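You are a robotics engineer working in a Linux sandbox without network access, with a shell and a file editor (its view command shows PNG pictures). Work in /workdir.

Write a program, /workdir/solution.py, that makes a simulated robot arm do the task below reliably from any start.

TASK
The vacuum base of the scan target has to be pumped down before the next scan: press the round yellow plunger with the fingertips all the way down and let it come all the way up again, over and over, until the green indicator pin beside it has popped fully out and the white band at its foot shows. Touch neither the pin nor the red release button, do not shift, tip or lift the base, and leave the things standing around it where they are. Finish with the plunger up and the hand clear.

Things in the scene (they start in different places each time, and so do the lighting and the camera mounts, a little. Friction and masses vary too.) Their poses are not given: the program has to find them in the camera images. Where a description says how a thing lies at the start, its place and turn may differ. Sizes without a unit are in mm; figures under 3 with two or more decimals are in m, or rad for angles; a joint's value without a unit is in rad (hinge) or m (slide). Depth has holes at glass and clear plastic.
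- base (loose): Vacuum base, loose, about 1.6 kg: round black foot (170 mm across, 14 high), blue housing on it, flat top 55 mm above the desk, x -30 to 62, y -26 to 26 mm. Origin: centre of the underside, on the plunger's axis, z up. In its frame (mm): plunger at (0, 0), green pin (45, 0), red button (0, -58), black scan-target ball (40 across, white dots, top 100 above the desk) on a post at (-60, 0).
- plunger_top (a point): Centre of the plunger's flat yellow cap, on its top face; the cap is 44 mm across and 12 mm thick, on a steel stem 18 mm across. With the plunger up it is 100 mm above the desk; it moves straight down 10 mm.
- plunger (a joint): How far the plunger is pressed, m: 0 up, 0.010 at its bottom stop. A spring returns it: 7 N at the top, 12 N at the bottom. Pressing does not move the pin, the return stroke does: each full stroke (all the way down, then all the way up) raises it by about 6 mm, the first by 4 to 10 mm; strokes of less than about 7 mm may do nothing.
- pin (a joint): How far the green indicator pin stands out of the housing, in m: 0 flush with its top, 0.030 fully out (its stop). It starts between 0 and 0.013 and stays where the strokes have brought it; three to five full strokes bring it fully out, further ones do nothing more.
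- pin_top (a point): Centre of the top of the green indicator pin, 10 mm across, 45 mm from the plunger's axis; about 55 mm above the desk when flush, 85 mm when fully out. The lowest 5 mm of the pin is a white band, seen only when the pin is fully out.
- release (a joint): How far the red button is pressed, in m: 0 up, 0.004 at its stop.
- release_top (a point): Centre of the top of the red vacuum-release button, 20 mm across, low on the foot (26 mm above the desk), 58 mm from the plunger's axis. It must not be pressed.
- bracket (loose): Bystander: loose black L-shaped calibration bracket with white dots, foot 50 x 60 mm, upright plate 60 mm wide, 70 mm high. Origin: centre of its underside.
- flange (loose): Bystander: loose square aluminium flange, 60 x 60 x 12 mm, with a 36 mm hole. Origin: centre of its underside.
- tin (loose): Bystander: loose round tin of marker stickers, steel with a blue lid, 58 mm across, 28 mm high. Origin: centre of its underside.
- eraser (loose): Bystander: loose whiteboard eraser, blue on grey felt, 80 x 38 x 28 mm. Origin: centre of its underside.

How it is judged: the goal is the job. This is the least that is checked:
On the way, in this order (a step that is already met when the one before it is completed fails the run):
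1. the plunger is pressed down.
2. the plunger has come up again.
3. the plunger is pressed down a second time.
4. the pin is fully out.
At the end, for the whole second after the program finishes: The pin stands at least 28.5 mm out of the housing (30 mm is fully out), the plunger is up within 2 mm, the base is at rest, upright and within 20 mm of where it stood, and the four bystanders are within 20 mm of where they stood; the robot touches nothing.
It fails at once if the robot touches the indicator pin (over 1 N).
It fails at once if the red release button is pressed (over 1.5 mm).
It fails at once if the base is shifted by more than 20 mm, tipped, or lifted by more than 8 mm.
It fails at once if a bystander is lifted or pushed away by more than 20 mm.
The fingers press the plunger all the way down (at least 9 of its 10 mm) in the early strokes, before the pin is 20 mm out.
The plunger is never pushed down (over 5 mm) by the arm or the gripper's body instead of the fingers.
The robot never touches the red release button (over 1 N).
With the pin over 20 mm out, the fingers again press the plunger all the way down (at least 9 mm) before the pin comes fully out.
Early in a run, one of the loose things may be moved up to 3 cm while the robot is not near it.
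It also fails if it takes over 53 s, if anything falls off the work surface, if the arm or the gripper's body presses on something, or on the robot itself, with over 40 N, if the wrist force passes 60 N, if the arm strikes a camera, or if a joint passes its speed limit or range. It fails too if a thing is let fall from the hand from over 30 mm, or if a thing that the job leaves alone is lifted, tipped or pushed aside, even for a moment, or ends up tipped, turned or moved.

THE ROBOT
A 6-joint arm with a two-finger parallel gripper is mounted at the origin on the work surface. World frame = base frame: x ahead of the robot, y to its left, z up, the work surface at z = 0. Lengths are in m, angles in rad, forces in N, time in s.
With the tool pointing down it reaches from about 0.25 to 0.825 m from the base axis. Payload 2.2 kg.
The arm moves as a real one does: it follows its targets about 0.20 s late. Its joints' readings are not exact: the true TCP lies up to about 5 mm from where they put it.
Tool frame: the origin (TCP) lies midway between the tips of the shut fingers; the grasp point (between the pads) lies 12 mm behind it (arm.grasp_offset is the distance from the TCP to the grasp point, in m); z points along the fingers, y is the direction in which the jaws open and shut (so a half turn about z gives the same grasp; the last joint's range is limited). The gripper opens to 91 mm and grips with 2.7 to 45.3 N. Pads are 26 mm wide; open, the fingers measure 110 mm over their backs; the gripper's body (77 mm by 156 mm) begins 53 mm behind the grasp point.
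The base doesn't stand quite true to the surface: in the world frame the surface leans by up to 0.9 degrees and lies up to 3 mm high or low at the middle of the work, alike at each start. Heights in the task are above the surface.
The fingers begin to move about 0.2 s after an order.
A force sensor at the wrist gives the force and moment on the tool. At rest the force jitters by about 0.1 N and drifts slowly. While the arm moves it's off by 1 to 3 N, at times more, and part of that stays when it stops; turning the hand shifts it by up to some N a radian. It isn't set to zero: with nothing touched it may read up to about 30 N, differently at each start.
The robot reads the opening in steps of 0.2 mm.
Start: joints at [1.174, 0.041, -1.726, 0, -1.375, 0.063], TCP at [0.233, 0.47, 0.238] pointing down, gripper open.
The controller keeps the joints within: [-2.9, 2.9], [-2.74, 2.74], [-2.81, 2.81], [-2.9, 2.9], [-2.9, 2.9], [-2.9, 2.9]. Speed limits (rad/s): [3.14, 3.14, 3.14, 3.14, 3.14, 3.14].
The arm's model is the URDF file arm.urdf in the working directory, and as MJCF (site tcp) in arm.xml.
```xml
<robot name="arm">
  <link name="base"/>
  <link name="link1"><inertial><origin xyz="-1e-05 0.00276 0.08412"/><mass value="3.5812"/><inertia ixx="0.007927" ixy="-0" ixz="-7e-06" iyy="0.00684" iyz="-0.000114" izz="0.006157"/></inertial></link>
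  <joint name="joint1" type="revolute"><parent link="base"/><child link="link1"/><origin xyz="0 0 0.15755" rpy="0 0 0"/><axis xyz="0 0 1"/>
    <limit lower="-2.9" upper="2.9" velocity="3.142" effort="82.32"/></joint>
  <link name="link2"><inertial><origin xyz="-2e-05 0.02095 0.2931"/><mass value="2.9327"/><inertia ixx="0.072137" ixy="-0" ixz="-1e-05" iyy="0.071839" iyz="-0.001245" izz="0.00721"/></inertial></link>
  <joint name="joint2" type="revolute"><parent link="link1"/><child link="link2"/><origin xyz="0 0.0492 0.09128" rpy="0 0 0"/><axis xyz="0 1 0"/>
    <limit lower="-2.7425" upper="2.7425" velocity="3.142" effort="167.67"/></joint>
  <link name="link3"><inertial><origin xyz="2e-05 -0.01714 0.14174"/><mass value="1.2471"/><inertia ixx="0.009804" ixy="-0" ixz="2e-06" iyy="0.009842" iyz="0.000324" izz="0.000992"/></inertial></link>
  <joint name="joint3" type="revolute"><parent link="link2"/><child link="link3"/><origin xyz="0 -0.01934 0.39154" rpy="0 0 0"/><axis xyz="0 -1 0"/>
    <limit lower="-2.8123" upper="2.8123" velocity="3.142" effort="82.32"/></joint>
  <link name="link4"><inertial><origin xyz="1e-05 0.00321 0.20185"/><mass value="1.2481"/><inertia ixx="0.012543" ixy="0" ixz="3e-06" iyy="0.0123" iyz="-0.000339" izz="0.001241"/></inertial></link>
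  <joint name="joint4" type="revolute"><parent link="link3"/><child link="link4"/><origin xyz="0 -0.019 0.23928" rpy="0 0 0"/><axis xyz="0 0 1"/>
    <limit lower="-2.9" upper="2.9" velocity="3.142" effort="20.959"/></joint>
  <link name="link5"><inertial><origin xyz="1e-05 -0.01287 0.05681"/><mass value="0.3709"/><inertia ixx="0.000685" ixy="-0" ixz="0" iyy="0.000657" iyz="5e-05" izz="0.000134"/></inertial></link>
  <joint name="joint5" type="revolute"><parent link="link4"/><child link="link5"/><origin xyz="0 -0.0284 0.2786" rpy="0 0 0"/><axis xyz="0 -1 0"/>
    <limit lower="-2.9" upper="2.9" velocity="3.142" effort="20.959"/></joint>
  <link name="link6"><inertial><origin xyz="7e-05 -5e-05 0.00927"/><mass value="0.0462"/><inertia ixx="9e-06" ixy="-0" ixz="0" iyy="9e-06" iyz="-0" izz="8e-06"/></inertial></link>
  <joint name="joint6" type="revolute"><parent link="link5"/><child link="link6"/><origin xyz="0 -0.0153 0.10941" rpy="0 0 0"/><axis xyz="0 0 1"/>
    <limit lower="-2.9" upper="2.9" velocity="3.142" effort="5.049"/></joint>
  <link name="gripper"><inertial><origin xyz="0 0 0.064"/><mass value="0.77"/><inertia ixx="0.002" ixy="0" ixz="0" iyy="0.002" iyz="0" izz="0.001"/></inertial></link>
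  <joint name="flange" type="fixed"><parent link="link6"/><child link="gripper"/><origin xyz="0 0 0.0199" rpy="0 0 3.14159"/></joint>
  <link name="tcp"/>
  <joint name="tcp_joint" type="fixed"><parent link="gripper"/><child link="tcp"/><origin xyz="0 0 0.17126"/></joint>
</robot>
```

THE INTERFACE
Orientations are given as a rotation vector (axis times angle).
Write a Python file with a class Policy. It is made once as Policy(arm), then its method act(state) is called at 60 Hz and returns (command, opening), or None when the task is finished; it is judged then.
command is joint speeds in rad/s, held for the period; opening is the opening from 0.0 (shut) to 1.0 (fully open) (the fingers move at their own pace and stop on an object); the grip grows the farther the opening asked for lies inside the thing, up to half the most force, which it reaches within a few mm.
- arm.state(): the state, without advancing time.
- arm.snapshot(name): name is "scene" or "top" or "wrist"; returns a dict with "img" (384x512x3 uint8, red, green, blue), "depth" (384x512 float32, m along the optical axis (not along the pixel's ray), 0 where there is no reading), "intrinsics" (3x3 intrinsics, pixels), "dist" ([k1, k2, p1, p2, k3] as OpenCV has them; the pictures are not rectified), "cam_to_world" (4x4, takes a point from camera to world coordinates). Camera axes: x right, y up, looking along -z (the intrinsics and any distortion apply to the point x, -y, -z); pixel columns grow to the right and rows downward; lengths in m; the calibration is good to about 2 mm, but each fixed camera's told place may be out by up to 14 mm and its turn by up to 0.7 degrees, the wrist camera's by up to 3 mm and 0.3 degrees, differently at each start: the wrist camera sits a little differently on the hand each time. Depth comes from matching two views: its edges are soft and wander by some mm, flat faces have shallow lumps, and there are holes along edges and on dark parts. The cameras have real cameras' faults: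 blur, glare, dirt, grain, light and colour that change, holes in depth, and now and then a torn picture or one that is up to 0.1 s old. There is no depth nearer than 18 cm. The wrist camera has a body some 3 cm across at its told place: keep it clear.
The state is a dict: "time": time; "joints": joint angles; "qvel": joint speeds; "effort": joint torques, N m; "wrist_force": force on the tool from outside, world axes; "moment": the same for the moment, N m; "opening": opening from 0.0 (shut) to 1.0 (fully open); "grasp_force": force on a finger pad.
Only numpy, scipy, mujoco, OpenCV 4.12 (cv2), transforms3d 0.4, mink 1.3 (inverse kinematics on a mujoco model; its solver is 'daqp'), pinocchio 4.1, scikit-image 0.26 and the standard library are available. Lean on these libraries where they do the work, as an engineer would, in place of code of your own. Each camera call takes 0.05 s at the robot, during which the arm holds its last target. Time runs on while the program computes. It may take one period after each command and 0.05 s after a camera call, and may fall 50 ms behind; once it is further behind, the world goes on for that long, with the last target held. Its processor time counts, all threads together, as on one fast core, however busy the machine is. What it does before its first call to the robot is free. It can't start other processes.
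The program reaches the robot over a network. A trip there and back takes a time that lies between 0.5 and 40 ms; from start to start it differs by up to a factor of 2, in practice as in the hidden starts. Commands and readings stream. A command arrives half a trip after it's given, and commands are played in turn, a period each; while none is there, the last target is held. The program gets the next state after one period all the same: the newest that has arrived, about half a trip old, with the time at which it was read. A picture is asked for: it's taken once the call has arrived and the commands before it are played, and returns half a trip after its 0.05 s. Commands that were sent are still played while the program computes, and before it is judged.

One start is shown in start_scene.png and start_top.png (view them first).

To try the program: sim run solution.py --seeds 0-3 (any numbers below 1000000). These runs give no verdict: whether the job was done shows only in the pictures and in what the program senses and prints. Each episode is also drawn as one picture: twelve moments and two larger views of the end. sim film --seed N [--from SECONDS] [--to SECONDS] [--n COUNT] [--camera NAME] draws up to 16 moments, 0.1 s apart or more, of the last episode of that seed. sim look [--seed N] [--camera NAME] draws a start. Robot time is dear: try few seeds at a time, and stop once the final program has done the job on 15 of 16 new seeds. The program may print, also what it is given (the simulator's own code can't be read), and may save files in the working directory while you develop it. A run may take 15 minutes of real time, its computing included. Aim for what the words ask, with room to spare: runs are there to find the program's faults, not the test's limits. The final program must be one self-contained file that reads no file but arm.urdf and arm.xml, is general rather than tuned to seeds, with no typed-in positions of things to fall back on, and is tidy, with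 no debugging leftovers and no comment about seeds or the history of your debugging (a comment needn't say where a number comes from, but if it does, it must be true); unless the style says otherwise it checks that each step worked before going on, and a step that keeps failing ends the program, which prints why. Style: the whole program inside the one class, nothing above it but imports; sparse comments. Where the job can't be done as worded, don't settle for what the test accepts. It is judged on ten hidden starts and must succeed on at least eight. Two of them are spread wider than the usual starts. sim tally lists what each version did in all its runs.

View /workdir/start_scene.png

View /workdir/start_top.png

```bash
cd /workdir; ls -la; cat arm.xml; sim --help; sim run --help; sim look --help; nproc
```

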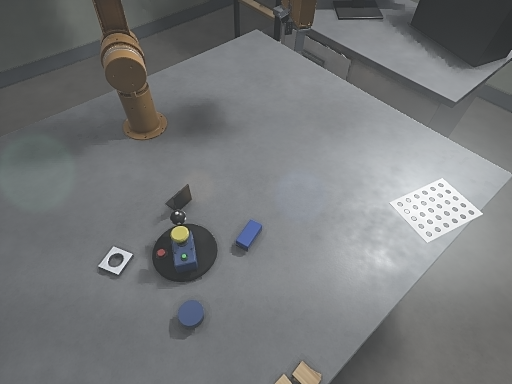

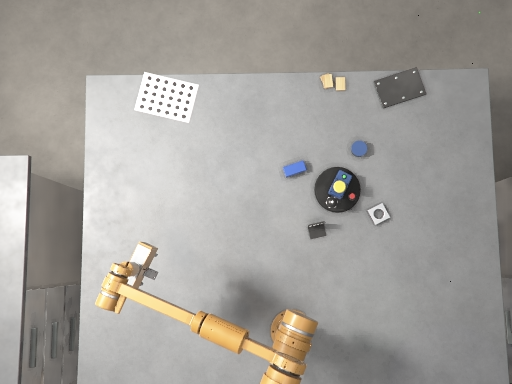

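```text
total 416
drwxr-xr-x  3 agent agent   4096 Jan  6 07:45 .
drwxr-xr-x 23 root  root    4096 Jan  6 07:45 ..
-rw-r--r--  1 agent agent   3023 Jan  1  1970 arm.urdf
-rw-r--r--  1 agent agent   2060 Jan  1  1970 arm.xml
drwxr-xr-x  2 agent agent   4096 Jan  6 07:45 pics
-rw-r--r--  1 agent agent 195986 Jan  1  1970 start_scene.png
-rw-r--r--  1 agent agent 206131 Jan  1  1970 start_top.png
<mujoco model="arm">
  <compiler angle="radian" eulerseq="XYZ"/>
  <worldbody>
    <body name="link1" pos="0 0 0.15755" euler="0 0 0">
      <joint name="joint1" axis="0 0 1" range="-2.9 2.9" armature="1.78"/>
      <inertial pos="-1e-05 0.00276 0.08412" mass="3.5812" fullinertia="0.007927 0.00684 0.006157 -0 -7e-06 -0.000114"/>
      <body name="link2" pos="0 0.0492 0.09128" euler="0 0 0">
        <joint name="joint2" axis="0 1 0" range="-2.7425 2.7425" armature="4.34"/>
        <inertial pos="-2e-05 0.02095 0.2931" mass="2.9327" fullinertia="0.072137 0.071839 0.00721 -0 -1e-05 -0.001245"/>
        <body name="link3" pos="0 -0.01934 0.39154" euler="0 0 0">
          <joint name="joint3" axis="0 -1 0" range="-2.8123 2.8123" armature="1.6"/>
          <inertial pos="2e-05 -0.01714 0.14174" mass="1.2471" fullinertia="0.009804 0.009842 0.000992 -0 2e-06 0.000324"/>
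          <body name="link4" pos="0 -0.019 0.23928" euler="0 0 0">
            <joint name="joint4" axis="0 0 1" range="-2.9 2.9" armature="0.279"/>
            <inertial pos="1e-05 0.00321 0.20185" mass="1.2481" fullinertia="0.012543 0.0123 0.001241 0 3e-06 -0.000339"/>
            <body name="link5" pos="0 -0.0284 0.2786" euler="0 0 0">
              <joint name="joint5" axis="0 -1 0" range="-2.9 2.9" armature="0.121"/>
              <inertial pos="1e-05 -0.01287 0.05681" mass="0.3709" fullinertia="0.000685 0.000657 0.000134 -0 0 5e-05"/>
              <body name="link6" pos="0 -0.0153 0.10941" euler="0 0 0">
                <joint name="joint6" axis="0 0 1" range="-2.9 2.9" armature="0.0127"/>
                <inertial pos="7e-05 -5e-05 0.00927" mass="0.0462" fullinertia="9e-06 9e-06 8e-06 -0 0 -0"/>
                <body name="gripper" pos="0 0 0.0199" euler="0 0 3.14159">
                  <inertial pos="0 0 0.064" mass="0.77" diaginertia="0.002 0.002 0.001"/>
                  <site name="tcp" pos="0 0 0.17126"/>
                </body>
              </body>
            </body>
          </body>
        </body>
      </body>
    </body>
  </worldbody>
</mujoco>usage: sim [-h] {run,look,film,tally} ...

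positional arguments:
  {run,look,film,tally}

options:
  -h, --help            show this help message and exit
usage: sim run [-h] [--seeds SEEDS] [--film] program

positional arguments:
  program

options:
  -h, --help     show this help message and exit
  --seeds SEEDS
  --film
usage: sim look [-h] [--seed SEED] [--camera CAMERA]

options:
  -h, --help       show this help message and exit
  --seed SEED
  --camera CAMERA
4
```

```bash
cd /workdir; for s in 1 2 3 4 5 6; do sim look --seed $s --camera top; done; sim look --seed 1 --camera wrist; ls pics; sim tally
```

```text
picture: /workdir/pics/look_1.png
picture: /workdir/pics/look_2.png
picture: /workdir/pics/look_3.png
picture: /workdir/pics/look_4.png
picture: /workdir/pics/look_5.png
picture: /workdir/pics/look_6.png
picture: /workdir/pics/look_7.png
look_1.png
look_2.png
look_3.png
look_4.png
look_5.png
look_6.png
look_7.png
no runs yet
```

```bash
cd /workdir; python3 -c "
import cv2,numpy as np
I=[cv2.imread(f'pics/look_{i}.png') for i in range(1,8)]
print([i.shape for i in I])
I=[cv2.resize(i,(512,384)) for i in I]; I+= [I[0]*0]*2
cv2.imwrite('m.png',np.vstack([np.hstack(I[k:k+3]) for k in (0,3,6)]))"
```

View /workdir/m.png

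```text
[(384, 512, 3), (384, 512, 3), (384, 512, 3), (384, 512, 3), (384, 512, 3), (384, 512, 3), (384, 512, 3)]
```

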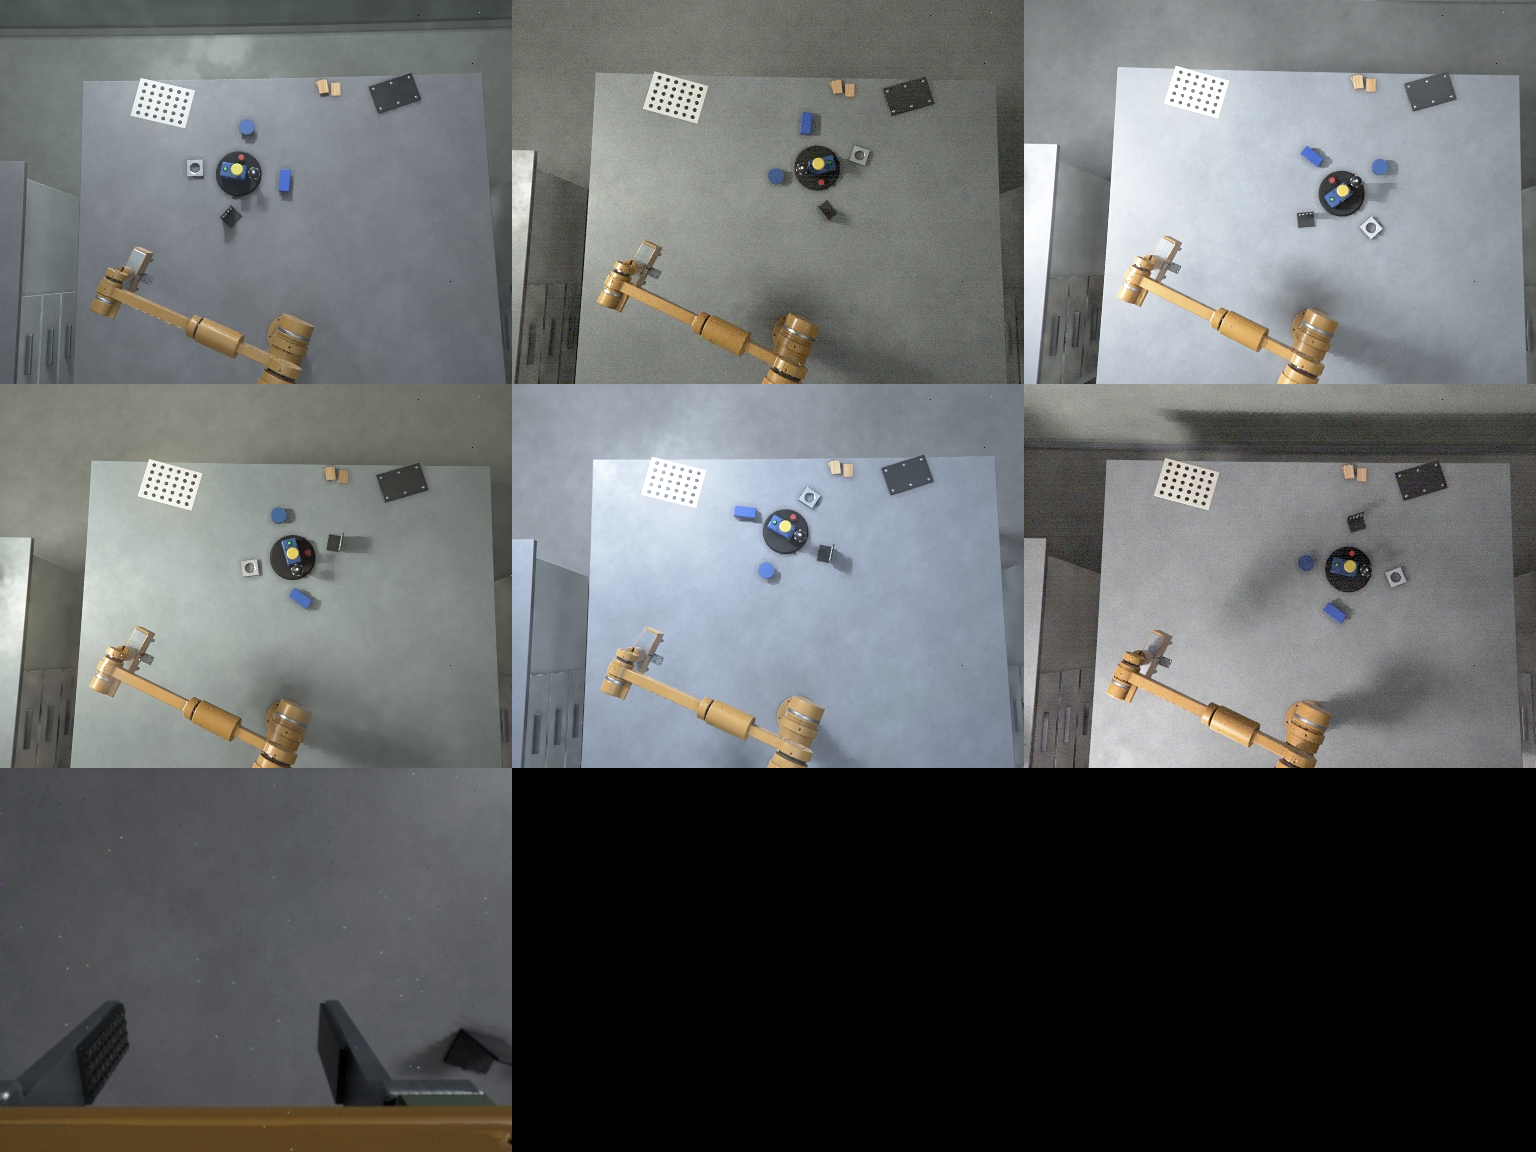

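```bash
cd /workdir; mkdir -p d; cat > probe.py <<'E'
import numpy as np, pickle, mujoco, time
class Policy:
    def __init__(s, arm):
        s.arm=arm
        s.m=mujoco.MjModel.from_xml_path('arm.xml'); s.d=mujoco.MjData(s.m)
    def act(s, st):
        np.set_printoptions(precision=4,suppress=True)
        o={n:s.arm.snapshot(n) for n in ('top','scene','wrist')}
        s.d.qpos[:]=st['joints']; mujoco.mj_kinematics(s.m,s.d)
        T=np.eye(4); T[:3,:3]=s.d.site_xmat[0].reshape(3,3); T[:3,3]=s.d.site_xpos[0]
        print(st, s.arm.grasp_offset); print(T)
        for n in o: print(n,o[n].keys(),o[n]['intrinsics'],o[n]['dist'],o[n]['cam_to_world'])
        print(np.linalg.inv(T)@o['wrist']['cam_to_world'])
        pickle.dump(o,open('d/p%d.pkl'%int(time.time()*1000),'wb'))
        return None
E
sim run probe.py --seeds 1-2; ls d pics
```

```text
seed 1: ran (1.47 s)
  peaks (forces smoothed over 0.04 s; joint_speed as a share of its limit): {'wrist_N': 0.01, 'joint_speed': 0.0}
  printed:
    {'time': 0.0, 'joints': array([ 1.1736,  0.0416, -1.7271,  0.0001, -1.3746,  0.0626]), 'qvel': array([-0.0003,  0.0002, -0.0011,  0.0002,  0.001 ,  0.0012]), 'effort': array([ -0.1752, -13.7179,  17.2536,  -0.4817,  -0.0201,   0.0036]), 'wrist_force': array([  1.8888, -11.6244,  -5.3269]), 'moment': array([-0.1203,  0.0543, -0.153 ]), 'grasp_force': 0.0, 'opening': 1.0011826544021025} 0.0115
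    [[ 0.4438  0.8961 -0.0008  0.2328]
     [ 0.8961 -0.4438 -0.0015  0.4701]
     [-0.0017 -0.     -1.      0.2376]
     [ 0.      0.      0.      1.    ]]
    top dict_keys(['img', 'depth', 'intrinsics', 'dist', 'cam_to_world']) [[608.48   0.   278.22]
     [  0.   608.48 183.02]
     [  0.     0.     1.  ]] [0.0874 0.     0.     0.     0.    ] [[-0.0199  0.9913 -0.1302  0.242 ]
     [-0.9997 -0.0214 -0.0103  0.0288]
     [-0.013   0.1299  0.9914  2.2192]
     [ 0.      0.      0.      1.    ]]
    scene dict_keys(['img', 'depth', 'intrinsics', 'dist', 'cam_to_world']) [[327.84   0.   253.34]
     [  0.   327.84 196.54]
     [  0.     0.     1.  ]] [0.05 0.   0.   0.   0.  ] [[ 0.7254 -0.5406  0.4261  0.903 ]
     [ 0.6884  0.5675 -0.4518 -0.3595]
     [ 0.0024  0.621   0.7838  0.7649]
     [ 0.      0.      0.      1.    ]]
    wrist dict_keys(['img', 'depth', 'intrinsics', 'dist', 'cam_to_world']) [[345.92   0.   256.3 ]
     [  0.   345.76 191.82]
     [  0.     0.     1.  ]] [-0.028   0.0185  0.      0.      0.    ] [[ 0.896   0.4264  0.1236  0.2782]
     [-0.444   0.8606  0.2496  0.5308]
     [ 0.0001 -0.2785  0.9604  0.3896]
     [ 0.      0.      0.      1.    ]]
    [[-0.0002  0.9609  0.2768  0.0743]
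     [ 1.      0.0002 -0.      0.0137]
     [-0.0001  0.2768 -0.9609 -0.1521]
     [ 0.      0.      0.      1.    ]]
seed 2: ran (1.47 s)
  peaks (forces smoothed over 0.04 s; joint_speed as a share of its limit): {'wrist_N': 0.01, 'joint_speed': 0.0}
  printed:
    {'time': 0.0, 'joints': array([ 1.1736,  0.0416, -1.7271,  0.0001, -1.3746,  0.0626]), 'qvel': array([-0.0004, -0.0004,  0.0005,  0.0006,  0.0004, -0.0005]), 'effort': array([ -0.176 , -13.7215,  17.2514,  -0.4824,  -0.0242,  -0.0031]), 'wrist_force': array([ -0.4708,  -4.54  , -17.7044]), 'moment': array([ 0.1795,  0.2271, -0.0622]), 'grasp_force': 0.0, 'opening': 1.0011826544021025} 0.0115
    [[ 0.4438  0.8961 -0.0008  0.2328]
     [ 0.8961 -0.4438 -0.0015  0.4701]
     [-0.0017 -0.     -1.      0.2376]
     [ 0.      0.      0.      1.    ]]
    top dict_keys(['img', 'depth', 'intrinsics', 'dist', 'cam_to_world']) [[608.48   0.   278.22]
     [  0.   608.48 183.02]
     [  0.     0.     1.  ]] [0.0874 0.     0.     0.     0.    ] [[ 0.0134  0.991  -0.1331  0.2606]
     [-0.9999  0.0147  0.0089  0.0419]
     [ 0.0108  0.1329  0.9911  2.2333]
     [ 0.      0.      0.      1.    ]]
    scene dict_keys(['img', 'depth', 'intrinsics', 'dist', 'cam_to_world']) [[327.84   0.   253.34]
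     [  0.   327.84 196.54]
     [  0.     0.     1.  ]] [0.05 0.   0.   0.   0.  ] [[ 0.6941 -0.577   0.4304  0.9137]
     [ 0.7197  0.569  -0.3978 -0.3279]
     [-0.0154  0.5859  0.8102  0.7887]
     [ 0.      0.      0.      1.    ]]
    wrist dict_keys(['img', 'depth', 'intrinsics', 'dist', 'cam_to_world']) [[345.92   0.   256.3 ]
     [  0.   345.76 191.82]
     [  0.     0.     1.  ]] [-0.028   0.0185  0.      0.      0.    ] [[ 0.896   0.4264  0.1236  0.2782]
     [-0.444   0.8606  0.2496  0.5308]
     [ 0.0001 -0.2785  0.9604  0.3896]
     [ 0.      0.      0.      1.    ]]
    [[-0.0002  0.9609  0.2768  0.0743]
     [ 1.      0.0002 -0.      0.0137]
     [-0.0001  0.2768 -0.9609 -0.1521]
     [ 0.      0.      0.      1.    ]]
2 run
d:
p1799221657044.pkl
p1799221657046.pkl

pics:
look_1.png
look_2.png
look_3.png
look_4.png
look_5.png
look_6.png
look_7.png
```

```bash
cd /workdir; for s in 7 8 9 10 11 12; do sim look --seed $s --camera scene >/dev/null; done; python3 -c "
import cv2,numpy as np,pickle,glob
I=[cv2.imread(f'pics/look_{i}.png') for i in range(8,14)]
cv2.imwrite('m.png',np.vstack([np.hstack(I[k:k+3]) for k in (0,3)]))
for i in [1,2,3,4,5,6,8,9,10,11,12,13]:
  im=cv2.imread(f'pics/look_{i}.png'); h=cv2.cvtColor(cv2.GaussianBlur(im,(3,3),0),cv2.COLOR_BGR2HSV)
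  m=cv2.inRange(h,(12,80,70),(42,255,255)); n,l,s,c=cv2.connectedComponentsWithStats(m)
  print(i,[(int(s[k,4]),np.median(h[l==k],0).astype(int).tolist()) for k in range(1,n) if s[k,4]>40])
for f in glob.glob('d/p*'):
  o=pickle.load(open(f,'rb'))
  for nme in ('top','scene'):
    h=cv2.cvtColor(o[nme]['img'],cv2.COLOR_RGB2HSV); m=cv2.inRange(h,(24,80,70),(42,255,255)); n,l,s,c=cv2.connectedComponentsWithStats(m)
    k=1+np.argmax(s[1:,4]); d=o[nme]['depth'][l==k]; z=np.median(d[d>0]); K=o[nme]['intrinsics']
    p=cv2.undistortPoints(c[k][None,None],K,o[nme]['dist'])[0,0]
    print(nme,s[k],(d>0).mean(),d[d>0].std(),o[nme]['cam_to_world']@[p[0]*z,-p[1]*z,-z,1])
"
```

View /workdir/m.png

```text
1 [(41, [18, 82, 213]), (91, [30, 109, 222]), (231, [18, 104, 140]), (5321, [18, 115, 147])]
2 [(251, [17, 96, 181]), (126, [25, 130, 211]), (41, [18, 95, 169]), (5991, [18, 133, 147])]
3 [(67, [17, 90, 219]), (98, [26, 119, 239]), (1524, [18, 108, 225]), (3506, [18, 123, 184]), (279, [17, 118, 157])]
4 [(111, [17, 95, 182]), (96, [16, 105, 161]), (106, [25, 131, 224]), (5165, [17, 126, 158]), (150, [16, 92, 158])]
5 [(75, [28, 100, 245]), (172, [18, 95, 180]), (3288, [18, 108, 202]), (1306, [18, 103, 176]), (283, [18, 103, 200])]
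6 [(69, [14, 83, 196]), (70, [15, 85, 191]), (114, [24, 129, 179]), (5602, [16, 125, 192]), (63, [15, 128, 202])]
8 [(700, [16, 107, 102]), (767, [16, 117, 90]), (99, [24, 92, 179]), (328, [15, 84, 138]), (251, [15, 88, 133])]
9 [(1676, [15, 120, 81]), (587, [17, 124, 83]), (1750, [16, 107, 81]), (250, [12, 119, 74]), (105, [28, 107, 227])]
10 [(4808, [17, 138, 96]), (175, [20, 85, 87]), (509, [17, 144, 100]), (250, [22, 133, 192]), (389, [15, 93, 180]), (76, [15, 89, 182])]
11 [(2007, [13, 116, 77]), (917, [17, 122, 91]), (249, [29, 121, 167]), (253, [18, 84, 157]), (264, [17, 87, 150])]
12 [(57, [18, 85, 87]), (1941, [17, 128, 86]), (206, [28, 121, 164]), (358, [15, 98, 151]), (54, [15, 98, 140])]
13 [(4341, [17, 131, 120]), (455, [17, 123, 139]), (113, [27, 104, 194]), (48, [16, 82, 163]), (93, [16, 81, 162])]
top [232 163  10  12  93] 1.0 0.012456426 [0.57535634 0.19728391 0.08641719 1.        ]
scene [295 174  17  13 140] 0.9714285714285714 0.010260311 [0.59283644 0.16456538 0.09256326 1.        ]
top [301 157  12  13 120] 1.0 0.018442854 [ 0.61977362 -0.07513141  0.09943634  1.        ]
scene [236 222  18  17 220] 0.9863636363636363 0.010448843 [ 0.60111408 -0.07303554  0.09498114  1.        ]
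```

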